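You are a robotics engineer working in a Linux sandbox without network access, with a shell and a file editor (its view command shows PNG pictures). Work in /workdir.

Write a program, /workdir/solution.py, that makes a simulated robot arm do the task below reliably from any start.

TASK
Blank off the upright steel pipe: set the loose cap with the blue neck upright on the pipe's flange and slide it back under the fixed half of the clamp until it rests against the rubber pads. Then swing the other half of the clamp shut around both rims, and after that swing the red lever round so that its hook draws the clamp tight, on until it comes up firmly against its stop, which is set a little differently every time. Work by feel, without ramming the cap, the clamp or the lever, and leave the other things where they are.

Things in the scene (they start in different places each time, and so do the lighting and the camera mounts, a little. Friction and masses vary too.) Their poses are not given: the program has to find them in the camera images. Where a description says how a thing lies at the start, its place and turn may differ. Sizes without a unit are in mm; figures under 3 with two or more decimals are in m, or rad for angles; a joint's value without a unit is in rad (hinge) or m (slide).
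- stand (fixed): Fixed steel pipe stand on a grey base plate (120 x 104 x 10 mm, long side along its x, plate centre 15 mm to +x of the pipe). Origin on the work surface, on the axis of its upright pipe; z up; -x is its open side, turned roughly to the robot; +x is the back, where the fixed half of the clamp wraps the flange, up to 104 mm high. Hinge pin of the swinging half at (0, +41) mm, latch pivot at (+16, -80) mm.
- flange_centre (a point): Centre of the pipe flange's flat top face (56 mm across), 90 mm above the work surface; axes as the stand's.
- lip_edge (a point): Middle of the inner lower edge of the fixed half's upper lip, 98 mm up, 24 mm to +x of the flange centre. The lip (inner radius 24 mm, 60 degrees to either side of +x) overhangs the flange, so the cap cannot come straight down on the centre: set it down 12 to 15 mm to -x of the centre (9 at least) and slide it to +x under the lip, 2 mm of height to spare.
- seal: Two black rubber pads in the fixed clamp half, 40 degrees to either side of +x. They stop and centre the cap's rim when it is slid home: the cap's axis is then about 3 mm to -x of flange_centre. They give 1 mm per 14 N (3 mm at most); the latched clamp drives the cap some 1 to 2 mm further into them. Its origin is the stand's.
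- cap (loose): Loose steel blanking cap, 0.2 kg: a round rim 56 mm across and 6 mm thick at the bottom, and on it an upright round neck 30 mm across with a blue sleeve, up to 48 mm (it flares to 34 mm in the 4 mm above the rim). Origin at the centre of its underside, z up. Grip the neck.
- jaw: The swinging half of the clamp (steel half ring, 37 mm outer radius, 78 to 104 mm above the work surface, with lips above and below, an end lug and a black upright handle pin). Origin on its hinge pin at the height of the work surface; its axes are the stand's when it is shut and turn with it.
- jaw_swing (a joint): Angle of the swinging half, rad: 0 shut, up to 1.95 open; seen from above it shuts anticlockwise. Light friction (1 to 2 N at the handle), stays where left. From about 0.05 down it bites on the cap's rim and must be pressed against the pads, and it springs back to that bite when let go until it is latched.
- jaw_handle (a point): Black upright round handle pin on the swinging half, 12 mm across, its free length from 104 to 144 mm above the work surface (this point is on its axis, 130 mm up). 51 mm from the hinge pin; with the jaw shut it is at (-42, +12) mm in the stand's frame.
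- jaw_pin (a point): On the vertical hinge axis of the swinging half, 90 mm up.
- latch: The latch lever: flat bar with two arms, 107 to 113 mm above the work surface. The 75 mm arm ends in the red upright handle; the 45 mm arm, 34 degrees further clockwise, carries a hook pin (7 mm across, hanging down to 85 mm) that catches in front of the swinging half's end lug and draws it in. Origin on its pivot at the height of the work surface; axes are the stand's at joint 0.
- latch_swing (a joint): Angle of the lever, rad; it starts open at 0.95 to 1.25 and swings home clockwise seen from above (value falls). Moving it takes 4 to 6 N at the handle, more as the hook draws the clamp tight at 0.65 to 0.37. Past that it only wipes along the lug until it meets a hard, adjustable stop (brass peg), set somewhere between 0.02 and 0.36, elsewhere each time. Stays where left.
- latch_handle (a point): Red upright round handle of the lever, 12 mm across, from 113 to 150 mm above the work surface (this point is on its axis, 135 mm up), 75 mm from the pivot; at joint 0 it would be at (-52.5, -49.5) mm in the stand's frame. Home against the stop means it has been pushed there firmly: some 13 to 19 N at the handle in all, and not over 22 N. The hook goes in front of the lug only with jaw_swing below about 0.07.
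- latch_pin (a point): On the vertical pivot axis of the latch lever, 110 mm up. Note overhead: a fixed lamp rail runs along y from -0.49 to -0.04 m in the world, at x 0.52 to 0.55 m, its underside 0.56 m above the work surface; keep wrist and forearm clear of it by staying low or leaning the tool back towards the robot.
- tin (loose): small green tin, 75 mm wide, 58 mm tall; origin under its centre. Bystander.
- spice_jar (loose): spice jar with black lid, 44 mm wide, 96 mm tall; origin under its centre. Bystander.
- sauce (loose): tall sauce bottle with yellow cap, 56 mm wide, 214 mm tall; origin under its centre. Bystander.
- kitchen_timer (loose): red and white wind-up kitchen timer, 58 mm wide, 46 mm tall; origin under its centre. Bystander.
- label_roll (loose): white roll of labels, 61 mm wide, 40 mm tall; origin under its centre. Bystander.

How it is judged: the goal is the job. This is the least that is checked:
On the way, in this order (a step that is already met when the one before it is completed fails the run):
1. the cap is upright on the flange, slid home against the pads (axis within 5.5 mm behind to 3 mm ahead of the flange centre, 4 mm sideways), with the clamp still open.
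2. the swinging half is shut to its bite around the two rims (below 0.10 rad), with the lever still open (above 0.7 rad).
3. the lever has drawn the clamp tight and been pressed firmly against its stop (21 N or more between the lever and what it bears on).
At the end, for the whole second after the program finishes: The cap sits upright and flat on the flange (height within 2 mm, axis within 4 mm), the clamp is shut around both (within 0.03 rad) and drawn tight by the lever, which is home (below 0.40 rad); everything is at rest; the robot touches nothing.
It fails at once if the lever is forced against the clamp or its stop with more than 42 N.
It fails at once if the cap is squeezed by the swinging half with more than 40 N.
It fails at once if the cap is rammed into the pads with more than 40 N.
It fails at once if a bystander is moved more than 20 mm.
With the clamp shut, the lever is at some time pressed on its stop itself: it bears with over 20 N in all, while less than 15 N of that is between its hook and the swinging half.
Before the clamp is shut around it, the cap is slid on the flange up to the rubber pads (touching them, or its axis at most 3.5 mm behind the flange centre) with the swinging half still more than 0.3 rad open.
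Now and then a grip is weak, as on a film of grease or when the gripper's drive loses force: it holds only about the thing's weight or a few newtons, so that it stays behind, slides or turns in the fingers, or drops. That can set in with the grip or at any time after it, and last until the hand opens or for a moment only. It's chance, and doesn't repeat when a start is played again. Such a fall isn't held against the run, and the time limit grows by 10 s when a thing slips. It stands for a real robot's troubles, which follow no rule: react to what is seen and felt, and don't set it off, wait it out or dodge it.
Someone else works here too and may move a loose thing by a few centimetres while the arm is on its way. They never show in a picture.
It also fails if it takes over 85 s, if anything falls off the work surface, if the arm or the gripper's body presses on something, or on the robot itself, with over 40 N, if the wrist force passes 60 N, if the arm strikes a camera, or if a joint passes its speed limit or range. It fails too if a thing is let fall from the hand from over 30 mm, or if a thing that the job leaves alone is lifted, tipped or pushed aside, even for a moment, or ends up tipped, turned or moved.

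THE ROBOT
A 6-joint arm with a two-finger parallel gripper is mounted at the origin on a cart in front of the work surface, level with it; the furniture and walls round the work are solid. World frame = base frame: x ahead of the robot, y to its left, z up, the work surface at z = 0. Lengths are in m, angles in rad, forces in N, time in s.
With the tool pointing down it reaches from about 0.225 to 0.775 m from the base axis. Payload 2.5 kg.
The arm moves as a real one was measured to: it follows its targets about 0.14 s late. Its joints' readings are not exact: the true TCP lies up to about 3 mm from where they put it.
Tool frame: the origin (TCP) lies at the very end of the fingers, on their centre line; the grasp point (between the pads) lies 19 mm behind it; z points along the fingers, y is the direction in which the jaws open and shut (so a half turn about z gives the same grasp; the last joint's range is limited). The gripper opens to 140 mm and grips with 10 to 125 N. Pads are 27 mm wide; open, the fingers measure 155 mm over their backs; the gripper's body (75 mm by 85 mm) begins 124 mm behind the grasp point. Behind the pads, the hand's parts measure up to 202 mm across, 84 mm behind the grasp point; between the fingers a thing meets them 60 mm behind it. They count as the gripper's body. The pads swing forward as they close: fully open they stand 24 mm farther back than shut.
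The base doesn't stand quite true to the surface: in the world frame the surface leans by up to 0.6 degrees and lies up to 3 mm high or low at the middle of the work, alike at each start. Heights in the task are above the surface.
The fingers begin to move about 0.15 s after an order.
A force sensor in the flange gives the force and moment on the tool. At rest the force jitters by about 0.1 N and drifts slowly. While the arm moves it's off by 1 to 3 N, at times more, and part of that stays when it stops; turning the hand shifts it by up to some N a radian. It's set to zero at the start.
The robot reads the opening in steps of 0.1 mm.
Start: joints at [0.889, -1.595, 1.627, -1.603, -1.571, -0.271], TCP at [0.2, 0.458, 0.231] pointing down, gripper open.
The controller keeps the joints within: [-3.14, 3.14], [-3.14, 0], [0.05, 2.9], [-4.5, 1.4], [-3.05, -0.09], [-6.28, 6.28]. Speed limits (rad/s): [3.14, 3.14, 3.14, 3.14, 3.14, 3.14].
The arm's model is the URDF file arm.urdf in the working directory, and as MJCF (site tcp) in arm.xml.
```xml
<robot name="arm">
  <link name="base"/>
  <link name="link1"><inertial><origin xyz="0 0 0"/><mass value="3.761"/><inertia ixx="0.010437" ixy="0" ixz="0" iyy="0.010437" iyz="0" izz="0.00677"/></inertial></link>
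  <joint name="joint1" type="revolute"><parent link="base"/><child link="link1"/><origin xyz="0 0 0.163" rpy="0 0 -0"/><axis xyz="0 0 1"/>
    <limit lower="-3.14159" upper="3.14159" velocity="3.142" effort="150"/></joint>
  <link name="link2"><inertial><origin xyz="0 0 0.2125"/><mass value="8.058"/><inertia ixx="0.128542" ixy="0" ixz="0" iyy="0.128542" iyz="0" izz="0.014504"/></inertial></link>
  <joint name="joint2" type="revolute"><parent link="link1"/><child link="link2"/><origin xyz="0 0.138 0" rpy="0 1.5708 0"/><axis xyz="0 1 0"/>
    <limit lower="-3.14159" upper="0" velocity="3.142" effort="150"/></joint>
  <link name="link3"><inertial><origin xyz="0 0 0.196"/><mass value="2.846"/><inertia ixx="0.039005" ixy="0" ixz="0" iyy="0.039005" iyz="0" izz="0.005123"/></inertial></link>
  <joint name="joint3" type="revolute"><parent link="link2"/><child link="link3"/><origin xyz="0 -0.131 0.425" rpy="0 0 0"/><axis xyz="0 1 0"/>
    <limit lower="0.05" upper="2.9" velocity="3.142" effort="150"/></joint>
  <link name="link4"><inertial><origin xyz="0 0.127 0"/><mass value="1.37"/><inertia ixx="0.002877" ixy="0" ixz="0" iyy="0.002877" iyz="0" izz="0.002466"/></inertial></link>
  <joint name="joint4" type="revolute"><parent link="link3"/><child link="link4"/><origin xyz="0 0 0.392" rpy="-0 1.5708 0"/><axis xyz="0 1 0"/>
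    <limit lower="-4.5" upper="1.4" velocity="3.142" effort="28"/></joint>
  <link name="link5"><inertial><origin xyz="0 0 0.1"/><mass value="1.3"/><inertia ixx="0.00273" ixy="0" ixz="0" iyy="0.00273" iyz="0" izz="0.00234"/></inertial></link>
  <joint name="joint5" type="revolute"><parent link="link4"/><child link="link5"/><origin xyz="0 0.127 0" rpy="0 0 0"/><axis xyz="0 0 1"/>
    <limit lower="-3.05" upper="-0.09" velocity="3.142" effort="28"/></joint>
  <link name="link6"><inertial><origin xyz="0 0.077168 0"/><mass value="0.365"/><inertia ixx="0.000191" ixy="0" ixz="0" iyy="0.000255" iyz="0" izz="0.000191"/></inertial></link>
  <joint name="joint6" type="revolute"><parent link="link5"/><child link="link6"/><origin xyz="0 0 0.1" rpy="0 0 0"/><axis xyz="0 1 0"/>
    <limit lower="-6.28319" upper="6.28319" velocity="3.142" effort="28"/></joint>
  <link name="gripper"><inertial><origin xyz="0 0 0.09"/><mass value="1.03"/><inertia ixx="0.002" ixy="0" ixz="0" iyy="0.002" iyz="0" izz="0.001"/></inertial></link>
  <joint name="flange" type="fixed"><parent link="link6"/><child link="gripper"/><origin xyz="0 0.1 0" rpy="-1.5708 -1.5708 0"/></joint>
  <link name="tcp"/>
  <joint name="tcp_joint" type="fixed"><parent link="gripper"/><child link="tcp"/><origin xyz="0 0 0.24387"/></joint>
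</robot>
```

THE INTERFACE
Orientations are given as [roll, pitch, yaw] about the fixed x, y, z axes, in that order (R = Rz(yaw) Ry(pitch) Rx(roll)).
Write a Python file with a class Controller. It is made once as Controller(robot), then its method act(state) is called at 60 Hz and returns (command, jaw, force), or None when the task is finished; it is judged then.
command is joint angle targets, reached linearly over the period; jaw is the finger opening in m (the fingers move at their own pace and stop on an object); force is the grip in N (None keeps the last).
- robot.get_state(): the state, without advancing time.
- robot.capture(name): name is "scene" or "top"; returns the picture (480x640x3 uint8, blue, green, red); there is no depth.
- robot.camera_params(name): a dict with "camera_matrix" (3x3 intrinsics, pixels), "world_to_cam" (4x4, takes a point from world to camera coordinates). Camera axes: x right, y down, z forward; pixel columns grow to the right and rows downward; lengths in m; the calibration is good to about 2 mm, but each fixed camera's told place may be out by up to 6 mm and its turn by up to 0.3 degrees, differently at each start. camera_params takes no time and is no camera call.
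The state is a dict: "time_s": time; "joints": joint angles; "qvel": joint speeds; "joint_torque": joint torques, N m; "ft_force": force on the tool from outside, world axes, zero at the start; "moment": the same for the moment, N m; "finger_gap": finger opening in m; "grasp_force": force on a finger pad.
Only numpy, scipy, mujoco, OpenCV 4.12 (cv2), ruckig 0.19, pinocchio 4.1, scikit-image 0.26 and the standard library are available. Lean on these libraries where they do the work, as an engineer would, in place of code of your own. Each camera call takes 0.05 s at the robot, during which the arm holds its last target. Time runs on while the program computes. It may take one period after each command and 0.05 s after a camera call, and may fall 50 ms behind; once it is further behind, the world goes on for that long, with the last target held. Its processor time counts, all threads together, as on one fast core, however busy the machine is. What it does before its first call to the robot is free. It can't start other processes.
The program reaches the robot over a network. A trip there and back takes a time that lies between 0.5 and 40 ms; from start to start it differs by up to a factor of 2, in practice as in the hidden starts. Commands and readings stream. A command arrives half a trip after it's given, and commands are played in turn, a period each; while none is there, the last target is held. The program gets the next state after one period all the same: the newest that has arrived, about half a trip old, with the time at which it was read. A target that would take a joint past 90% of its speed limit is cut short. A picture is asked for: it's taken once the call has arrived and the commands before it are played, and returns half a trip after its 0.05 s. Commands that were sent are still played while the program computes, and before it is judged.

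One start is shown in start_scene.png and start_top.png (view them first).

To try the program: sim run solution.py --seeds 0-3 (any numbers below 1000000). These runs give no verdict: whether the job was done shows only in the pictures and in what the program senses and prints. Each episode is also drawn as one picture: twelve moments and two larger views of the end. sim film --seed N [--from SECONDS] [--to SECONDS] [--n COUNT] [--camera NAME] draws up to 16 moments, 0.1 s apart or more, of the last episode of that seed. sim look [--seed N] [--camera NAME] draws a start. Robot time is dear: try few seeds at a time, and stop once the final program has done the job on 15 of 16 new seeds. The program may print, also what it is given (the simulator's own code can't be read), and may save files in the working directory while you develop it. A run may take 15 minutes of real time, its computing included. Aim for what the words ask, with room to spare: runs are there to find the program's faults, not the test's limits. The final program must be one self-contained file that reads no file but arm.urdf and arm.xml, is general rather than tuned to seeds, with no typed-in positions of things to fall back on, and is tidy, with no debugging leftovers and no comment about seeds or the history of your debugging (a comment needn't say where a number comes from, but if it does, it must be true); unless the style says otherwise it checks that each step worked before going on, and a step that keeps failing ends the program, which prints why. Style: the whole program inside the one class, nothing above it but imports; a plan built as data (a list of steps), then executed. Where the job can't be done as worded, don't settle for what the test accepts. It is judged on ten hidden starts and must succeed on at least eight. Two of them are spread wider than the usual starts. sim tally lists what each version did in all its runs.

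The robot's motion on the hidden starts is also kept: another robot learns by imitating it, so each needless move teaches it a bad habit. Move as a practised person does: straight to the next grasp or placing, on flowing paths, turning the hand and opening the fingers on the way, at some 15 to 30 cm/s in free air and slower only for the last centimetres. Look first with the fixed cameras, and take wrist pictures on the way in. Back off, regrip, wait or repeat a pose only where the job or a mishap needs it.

View /workdir/start_scene.png

View /workdir/start_top.png

```bash
cd /workdir; ls -la; cat arm.xml; sim --help; sim run --help; sim look --help; sim film --help; nproc; python3 -c "import mujoco;print(mujoco.__version__)"
```

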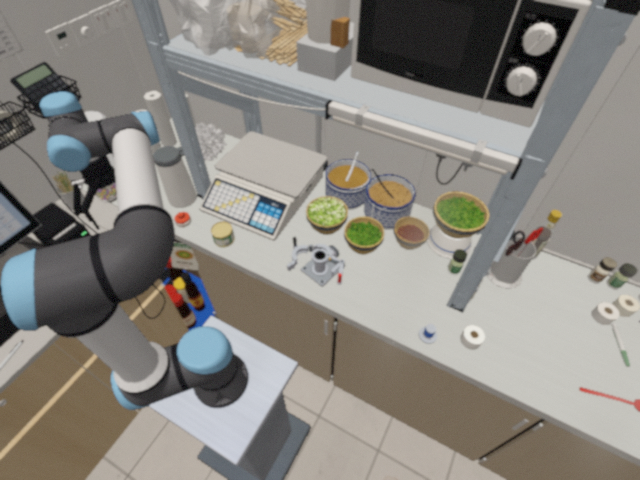

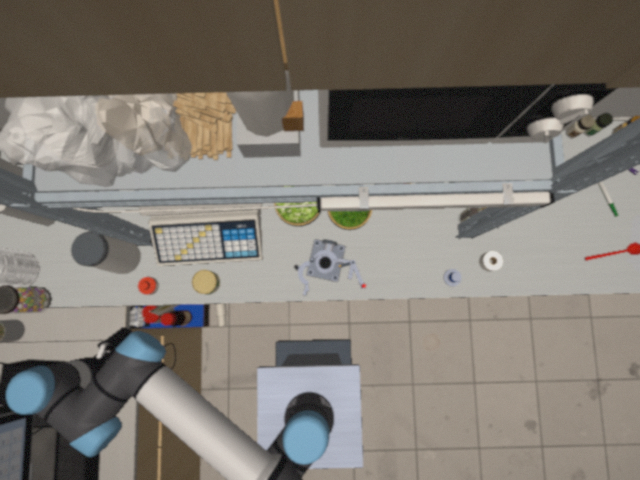

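```text
total 916
drwxr-xr-x  3 agent agent   4096 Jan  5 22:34 .
drwxr-xr-x 23 root  root    4096 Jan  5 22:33 ..
-rw-r--r--  1 agent agent   2854 Jan  1  1970 arm.urdf
-rw-r--r--  1 agent agent   1910 Jan  1  1970 arm.xml
drwxr-xr-x  2 agent agent   4096 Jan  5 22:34 pics
-rw-r--r--  1 agent agent 469526 Jan  1  1970 start_scene.png
-rw-r--r--  1 agent agent 445107 Jan  1  1970 start_top.png
<mujoco model="arm">
  <compiler angle="radian" eulerseq="XYZ"/>
  <worldbody>
    <body name="link1" pos="0 0 0.163" euler="0 0 -0">
      <joint name="joint1" axis="0 0 1" range="-3.14159 3.14159" armature="2.92"/>
      <inertial pos="0 0 0" mass="3.761" fullinertia="0.010437 0.010437 0.00677 0 0 0"/>
      <body name="link2" pos="0 0.138 0" euler="0 1.5708 0">
        <joint name="joint2" axis="0 1 0" range="-3.14159 0" armature="2.93"/>
        <inertial pos="0 0 0.2125" mass="8.058" fullinertia="0.128542 0.128542 0.014504 0 0 0"/>
        <body name="link3" pos="0 -0.131 0.425" euler="0 0 0">
          <joint name="joint3" axis="0 1 0" range="0.05 2.9" armature="2.59"/>
          <inertial pos="0 0 0.196" mass="2.846" fullinertia="0.039005 0.039005 0.005123 0 0 0"/>
          <body name="link4" pos="0 0 0.392" euler="-0 1.5708 0">
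            <joint name="joint4" axis="0 1 0" range="-4.5 1.4" armature="0.304"/>
            <inertial pos="0 0.127 0" mass="1.37" fullinertia="0.002877 0.002877 0.002466 0 0 0"/>
            <body name="link5" pos="0 0.127 0" euler="0 0 0">
              <joint name="joint5" axis="0 0 1" range="-3.05 -0.09" armature="0.299"/>
              <inertial pos="0 0 0.1" mass="1.3" fullinertia="0.00273 0.00273 0.00234 0 0 0"/>
              <body name="link6" pos="0 0 0.1" euler="0 0 0">
                <joint name="joint6" axis="0 1 0" range="-6.28319 6.28319" armature="0.292"/>
                <inertial pos="0 0.077168 0" mass="0.365" fullinertia="0.000191 0.000255 0.000191 0 0 0"/>
                <body name="gripper" pos="0 0.1 0" euler="-1.5708 -1.5708 0">
                  <inertial pos="0 0 0.090" mass="1.03" diaginertia="0.002 0.002 0.001"/>
                  <site name="tcp" pos="0 0 0.24387"/>
                </body>
              </body>
            </body>
          </body>
        </body>
      </body>
    </body>
  </worldbody>
</mujoco>usage: sim [-h] {run,look,film,tally} ...

positional arguments:
  {run,look,film,tally}

options:
  -h, --help            show this help message and exit
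usage: sim run [-h] [--seeds SEEDS] [--film] program

positional arguments:
  program

options:
  -h, --help     show this help message and exit
  --seeds SEEDS
  --film
usage: sim look [-h] [--seed SEED] [--camera CAMERA]

options:
  -h, --help       show this help message and exit
  --seed SEED
  --camera CAMERA
usage: sim film [-h] [--seed SEED] [--from START] [--to STOP] [--n N]
                [--camera CAMERA]

options:
  -h, --help       show this help message and exit
  --seed SEED
  --from START
  --to STOP
  --n N
  --camera CAMERA
4
3.10.0
```

```bash
cd /workdir; mkdir -p data; cat > grab.py <<'E'
import numpy as np, pickle, time, os
class Controller:
    def __init__(s, robot):
        d={}
        for n in ("scene","top"):
            d[n]=[robot.capture(n) for _ in range(3)]; d[n+"_p"]=robot.camera_params(n)
        d['state']=robot.get_state()
        fn="data/g_%d.pkl"%int(time.time()*1000)
        pickle.dump(d,open(fn,"wb")); print(fn, d['scene_p'], d['top_p'], d['state'])
    def act(s,st): return None
E
time sim run grab.py --seeds 0-1; ls data pics; sim look --seed 2; ls pics
```

```text
seed 0: ran (1.76 s)
  peaks (forces smoothed over 0.04 s; joint_speed as a share of its limit): {'wrist_N': 0.03, 'joint_speed': 0.0}
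  printed:
    data/g_1799188568688.pkl {'camera_matrix': array([[392.27200609,   0.        , 322.68729239],
           [  0.        , 392.27200609, 241.51788352],
           [  0.        ,   0.        ,   1.        ]]), 'world_to_cam': array([[ 0.47199299, -0.88139103, -0.01929947, -0.29505793],
           [-0.68767945, -0.35438394, -0.63364737,  0.39340314],
           [ 0.55165169,  0.31234897, -0.77338124,  1.09079773],
           [ 0.        ,  0.        ,  0.        ,  1.        ]])} {'camera_matrix': array([[441.14686974,   0.        , 319.80581184],
           [  0.        , 441.14686974, 239.54495832],
           [  0.        ,   0.        ,   1.        ]]), 'world_to_cam': array([[ 0.0026146 , -0.99998875,  0.00395718, -0.03478352],
           [-0.98822616, -0.00318917, -0.15296695,  0.54993976],
           [ 0.15297785, -0.00351064, -0.98822338,  1.33372912],
           [ 0.        ,  0.        ,  0.        ,  1.        ]])} {'time_s': 0.45, 'joints': array([ 0.888684, -1.5945  ,  1.627188, -1.6035  , -1.570788, -0.271236]), 'qvel': array([ 6.34771185e-04,  4.23280242e-04,  1.16376929e-03, -2.25758522e-04,
           -2.46310501e-04, -5.40600003e-05]), 'joint_torque': array([ 9.91714796e-02, -2.28268217e+01, -2.37050695e+01, -2.62517541e+00,
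            5.60867673e-03,  3.21923083e-03]), 'ft_force': array([ 0.09320231, -0.04563083,  0.05959833]), 'moment': array([ 0.01531353, -0.00413398, -0.00232065]), 'grasp_force': 0.0, 'finger_gap': 0.140052}
seed 1: ran (1.75 s)
  peaks (forces smoothed over 0.04 s; joint_speed as a share of its limit): {'wrist_N': 0.03, 'joint_speed': 0.0}
  printed:
    data/g_1799188568298.pkl {'camera_matrix': array([[392.27200609,   0.        , 322.68729239],
           [  0.        , 392.27200609, 241.51788352],
           [  0.        ,   0.        ,   1.        ]]), 'world_to_cam': array([[ 4.88986101e-01, -8.72291502e-01, -3.59062068e-04,
            -3.00050556e-01],
           [-6.67831617e-01, -3.74105828e-01, -6.43463877e-01,
             4.18191599e-01],
           [ 5.61153745e-01,  3.14884685e-01, -7.65476394e-01,
             1.07239829e+00],
           [ 0.00000000e+00,  0.00000000e+00,  0.00000000e+00,
             1.00000000e+00]])} {'camera_matrix': array([[441.14686974,   0.        , 319.80581184],
           [  0.        , 441.14686974, 239.54495832],
           [  0.        ,   0.        ,   1.        ]]), 'world_to_cam': array([[-0.01919002, -0.99979779,  0.00600989, -0.0409272 ],
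           [-0.99150716,  0.01825688, -0.12876425,  0.51713679],
           [ 0.12862849, -0.00842983, -0.99165702,  1.34218082],
           [ 0.        ,  0.        ,  0.        ,  1.        ]])} {'time_s': 0.4417, 'joints': array([ 0.888696, -1.594512,  1.627164, -1.603512, -1.570812, -0.271296]), 'qvel': array([-6.78483865e-04,  4.66524898e-05,  4.65044097e-04,  5.20153962e-04,
            2.98343125e-04, -4.26282703e-04]), 'joint_torque': array([ 9.81840367e-02, -2.28037882e+01, -2.37027781e+01, -2.63052541e+00,
            5.68826981e-03,  8.45431305e-03]), 'ft_force': array([-0.0637175 , -0.13068159, -0.02710141]), 'moment': array([-0.00013916, -0.00802696, -0.00762962]), 'grasp_force': 0.0, 'finger_gap': 0.140052}
2 run
data:
g_1799188568298.pkl
g_1799188568688.pkl

pics:
picture: /workdir/pics/look_1.png
look_1.png

real	0m10.816s
user	0m0.046s
sys	0m0.008s
```

```bash
cd /workdir; mv data/g_1799188568688.pkl data/s0.pkl; mv data/g_1799188568298.pkl data/s1.pkl
sed -i "s/; print(fn.*/; print(fn)/; s/int(time.time()\*1000)/int(time.time()*1e6)/" grab.py
sim run grab.py --seeds 2-15 > o.txt; python3 - <<'E'
import re,os
t=open('o.txt').read()
for s,f in re.findall(r'seed (\d+):.*?(data/g_\d+.pkl)',t,re.S): os.rename(f,f'data/s{s}.pkl')
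import pickle,cv2,numpy as np
D=[pickle.load(open(f'data/s{i}.pkl','rb')) for i in range(16)]
cv2.imwrite('m_top.png',np.vstack([np.hstack([D[r*2+c]['top'][0][170:330] for c in range(2)]) for r in range(8)]))
cv2.imwrite('m_scene.png',np.vstack([np.hstack([D[r*4+c]['scene'][0][150:400,130:560] for c in range(4)]) for r in range(4)]))
E
```

View /workdir/pics/look_1.png

View /workdir/m_top.png

View /workdir/m_scene.png

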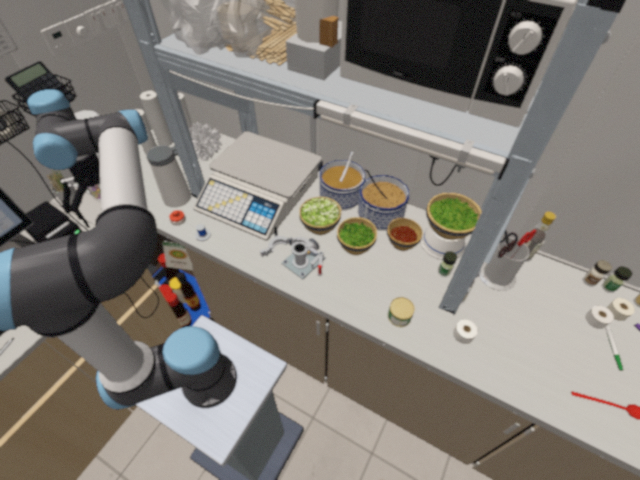

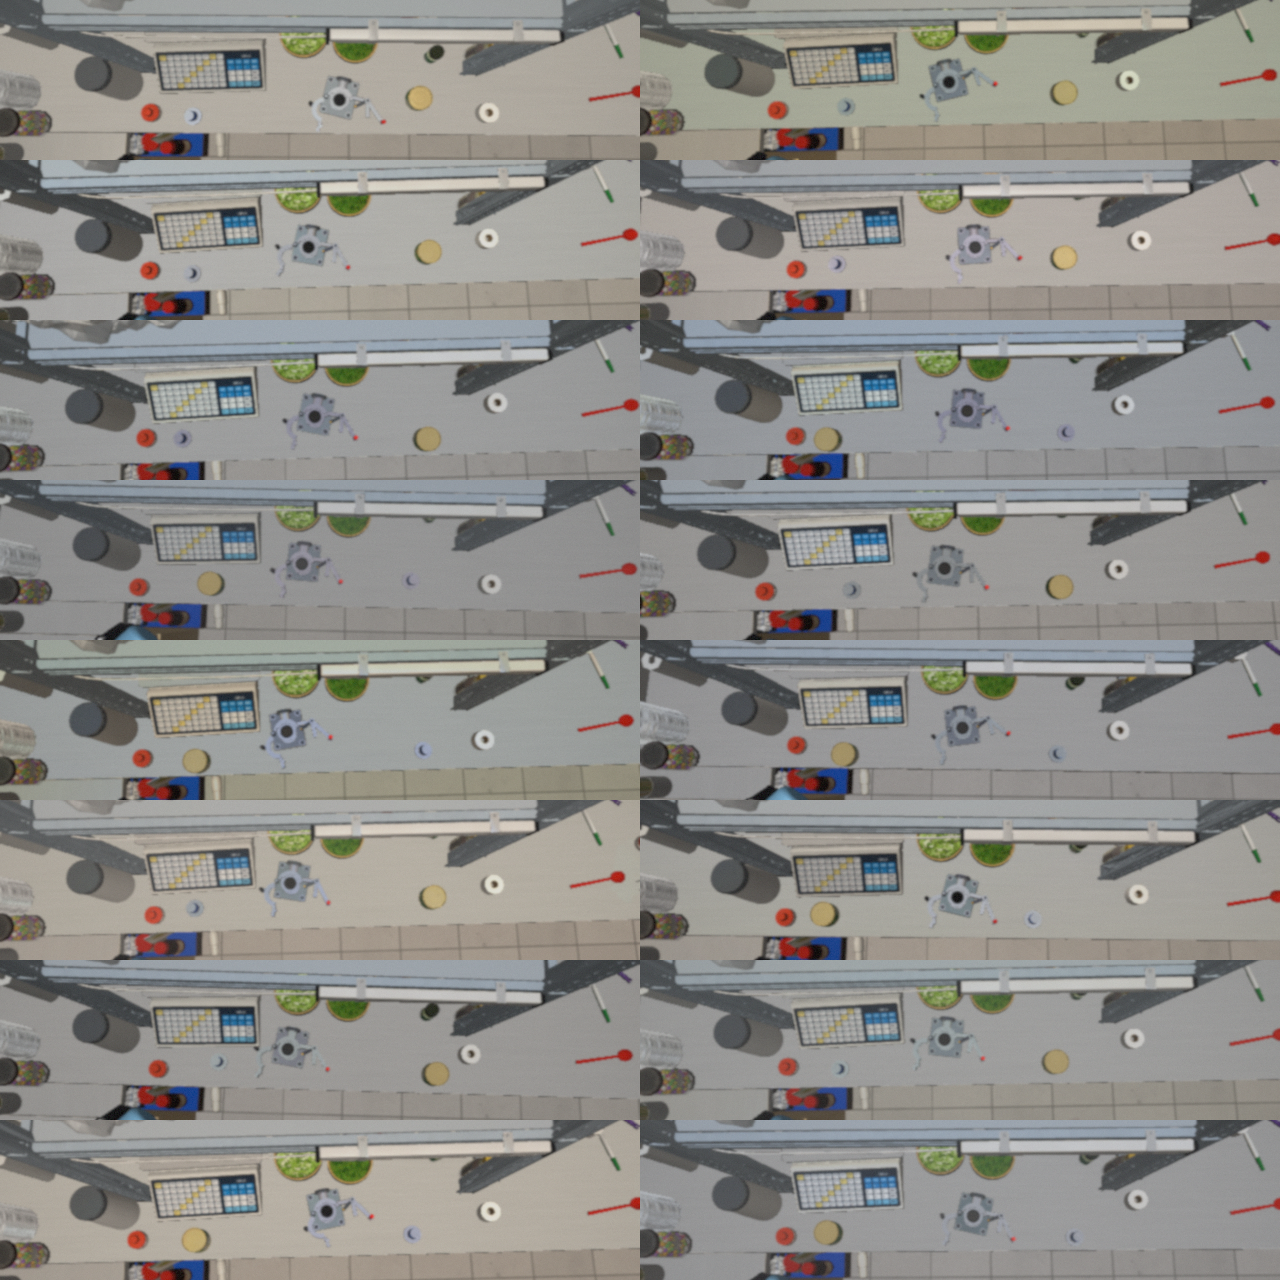

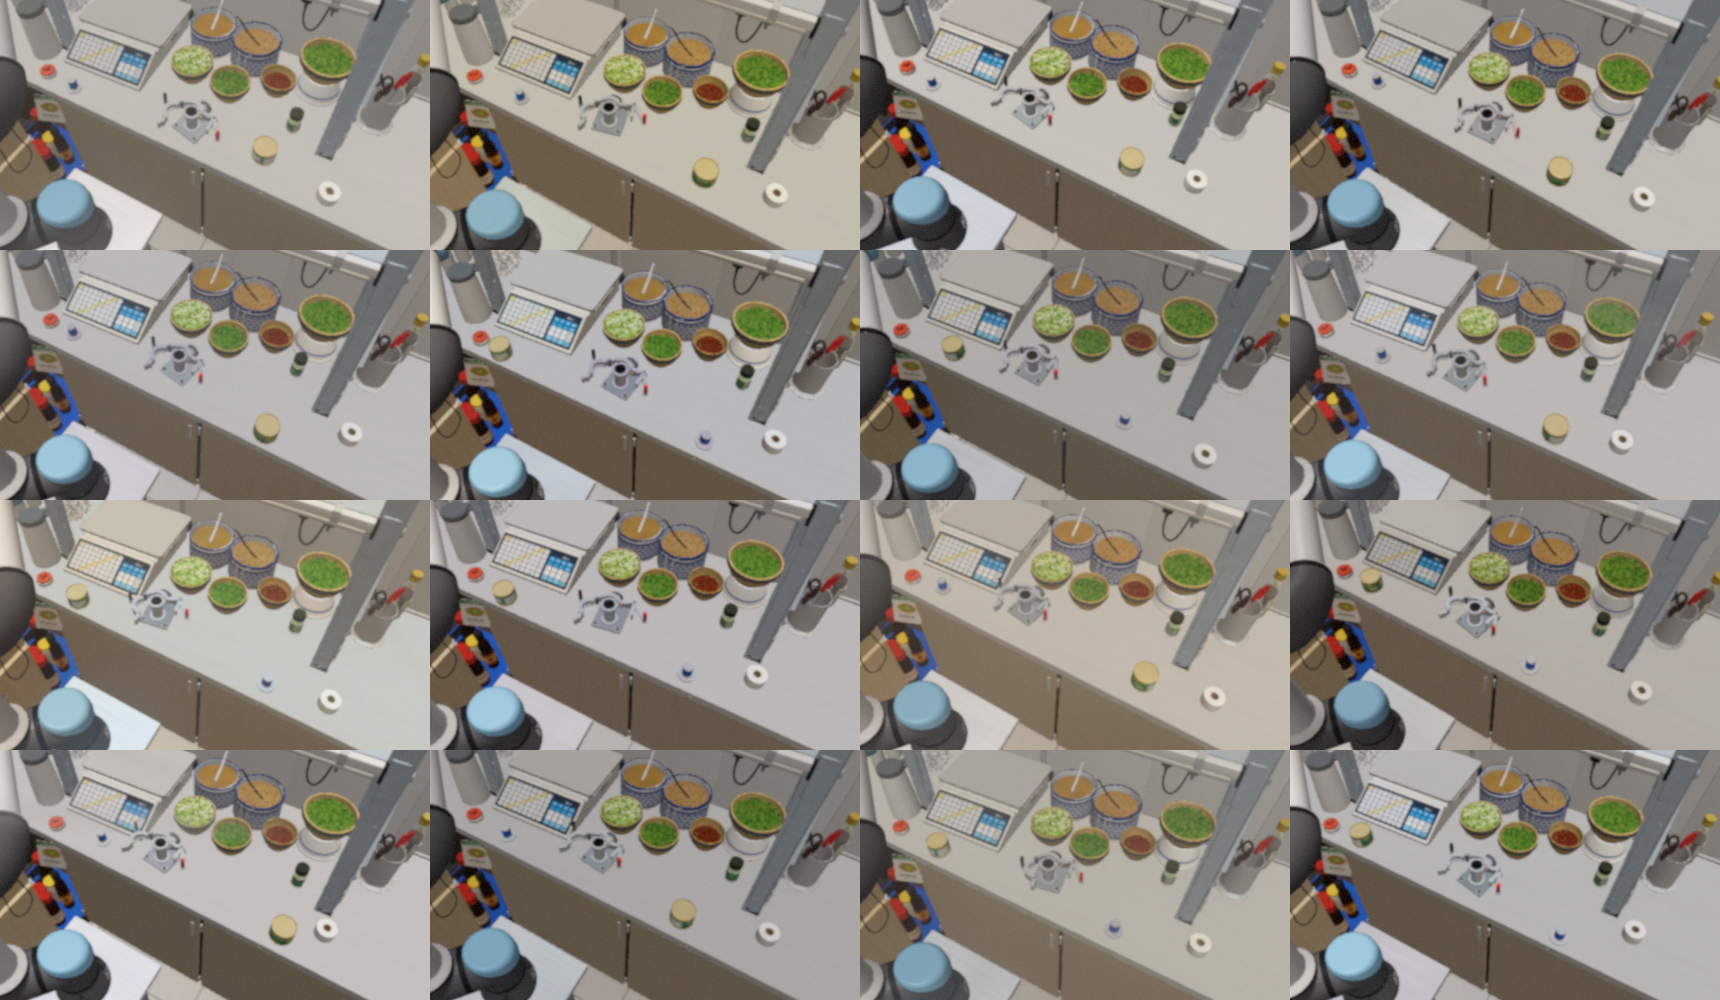

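```bash
cd /workdir; cat > util.py <<'E'
import pickle,cv2,numpy as np
def load(i): return pickle.load(open(f'data/s{i}.pkl','rb'))
def proj(p,X):
    X=np.atleast_2d(X);c=X@p['world_to_cam'][:3,:3].T+p['world_to_cam'][:3,3];u=c@p['camera_matrix'].T;return u[:,:2]/u[:,2:]
def back(p,uv,z):
    T=np.linalg.inv(p['world_to_cam']);d=T[:3,:3]@np.linalg.inv(p['camera_matrix'])@[uv[0],uv[1],1];return T[:3,3]+d*(z-T[2,3])/d[2]
def crop(im,c,r,k):
    M=np.array([[k,0,-k*(c[0]-r)],[0,k,-k*(c[1]-r)]],float);return cv2.warpAffine(im,M,(2*r*k,2*r*k),flags=cv2.INTER_CUBIC)
ST=[(339,100),(949,82),(308,247),(975,247),(314,416),(967,411),(301,564),(944,568),(286,732),(962,728),(290,883),(957,897),(288,1049),(944,1039),(326,1211),(973,1216)]
CP=[(192,116),(846,106),(192,273),(837,264),(182,438),(1065,432),(409,580),(851,590),(423,750),(1057,754),(194,908),(1033,919),(218,1061),(840,1069),(412,1233),(1074,1237)]
f=lambda L:[(x%640,y%160+170) for x,y in L]
ST=f(ST);CP=f(CP)
E
python3 - <<'E'
from util import *
rows=[];cr=[]
for i in range(16):
    d=load(i);S=back(d['top_p'],ST[i],.09);C=back(d['top_p'],CP[i],.02);print(i,S.round(3),C.round(3),np.linalg.inv(d['top_p']['world_to_cam'])[:3,3].round(3),np.linalg.inv(d['scene_p']['world_to_cam'])[:3,3].round(3), np.std(d['top'][0].astype(float)-d['top'][1]))
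    av={n:np.mean(d[n],0).astype(np.uint8) for n in('top','scene')}
    if i in(0,2,5,11): rows.append(np.vstack([crop(av[n],proj(d[n+'_p'],S)[0],50,6)[60:-60] for n in av]))
    cr.append(np.vstack([crop(d[n][0],proj(d[n+'_p'],C)[0],15,7) for n in av]))
cv2.imwrite('z.png',np.hstack(rows[:3]));cv2.imwrite('z2.png',np.vstack([np.hstack(cr[:8]),np.hstack(cr[8:])]))
E
```

View /workdir/z.png

View /workdir/z2.png

```text
0 [ 0.451 -0.09   0.09 ] [0.406 0.365 0.02 ] [ 0.34  -0.028  1.402] [-0.192 -0.461  1.087] 2.651674323889564
1 [ 0.472 -0.017  0.09 ] [0.41  0.305 0.02 ] [ 0.339 -0.039  1.398] [-0.176 -0.443  1.09 ] 2.772085204243459
2 [ 0.474 -0.008  0.09 ] [0.41  0.365 0.02 ] [ 0.325 -0.047  1.427] [-0.197 -0.462  1.096] 2.788875523532219
3 [ 0.469 -0.091  0.09 ] [0.428 0.346 0.02 ] [ 0.341 -0.047  1.422] [-0.187 -0.45   1.1  ] 2.6775256967266223
4 [ 0.468 -0.033  0.09 ] [0.42  0.378 0.02 ] [ 0.341 -0.04   1.394] [-0.181 -0.438  1.111] 2.799743375115746
5 [ 0.467 -0.069  0.09 ] [ 0.402 -0.381  0.02 ] [ 0.314 -0.04   1.426] [-0.187 -0.433  1.09 ] 2.8754531379335817
6 [0.473 0.002 0.09 ] [ 0.438 -0.34   0.02 ] [ 0.322 -0.058  1.423] [-0.174 -0.433  1.113] 2.7120487830116056
7 [ 0.462 -0.022  0.09 ] [0.404 0.266 0.02 ] [ 0.34  -0.029  1.393] [-0.205 -0.455  1.085] 2.8522014017998005
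8 [0.47  0.046 0.09 ] [ 0.409 -0.383  0.02 ] [ 0.315 -0.034  1.417] [-0.207 -0.444  1.108] 2.822450373607236
9 [ 0.476 -0.038  0.09 ] [ 0.405 -0.339  0.02 ] [ 0.311 -0.045  1.424] [-0.195 -0.43   1.087] 2.825072128989653
10 [0.487 0.026 0.09 ] [0.424 0.336 0.02 ] [ 0.328 -0.044  1.428] [-0.205 -0.44   1.086] 2.5481759143465474
11 [ 0.459 -0.036  0.09 ] [ 0.401 -0.272  0.02 ] [ 0.317 -0.042  1.396] [-0.205 -0.438  1.108] 2.796795926516737
12 [0.469 0.044 0.09 ] [0.432 0.271 0.02 ] [ 0.321 -0.049  1.427] [-0.176 -0.446  1.102] 2.8435910715879698
13 [0.494 0.011 0.09 ] [0.414 0.343 0.02 ] [ 0.341 -0.055  1.404] [-0.186 -0.445  1.089] 2.57755989755593
14 [ 0.478 -0.057  0.09 ] [ 0.412 -0.323  0.02 ] [ 0.316 -0.045  1.396] [-0.186 -0.446  1.086] 2.6211978461201912
15 [ 0.451 -0.077  0.09 ] [ 0.39 -0.39  0.02] [ 0.32  -0.057  1.395] [-0.211 -0.447  1.083] 2.6497429113038806
```

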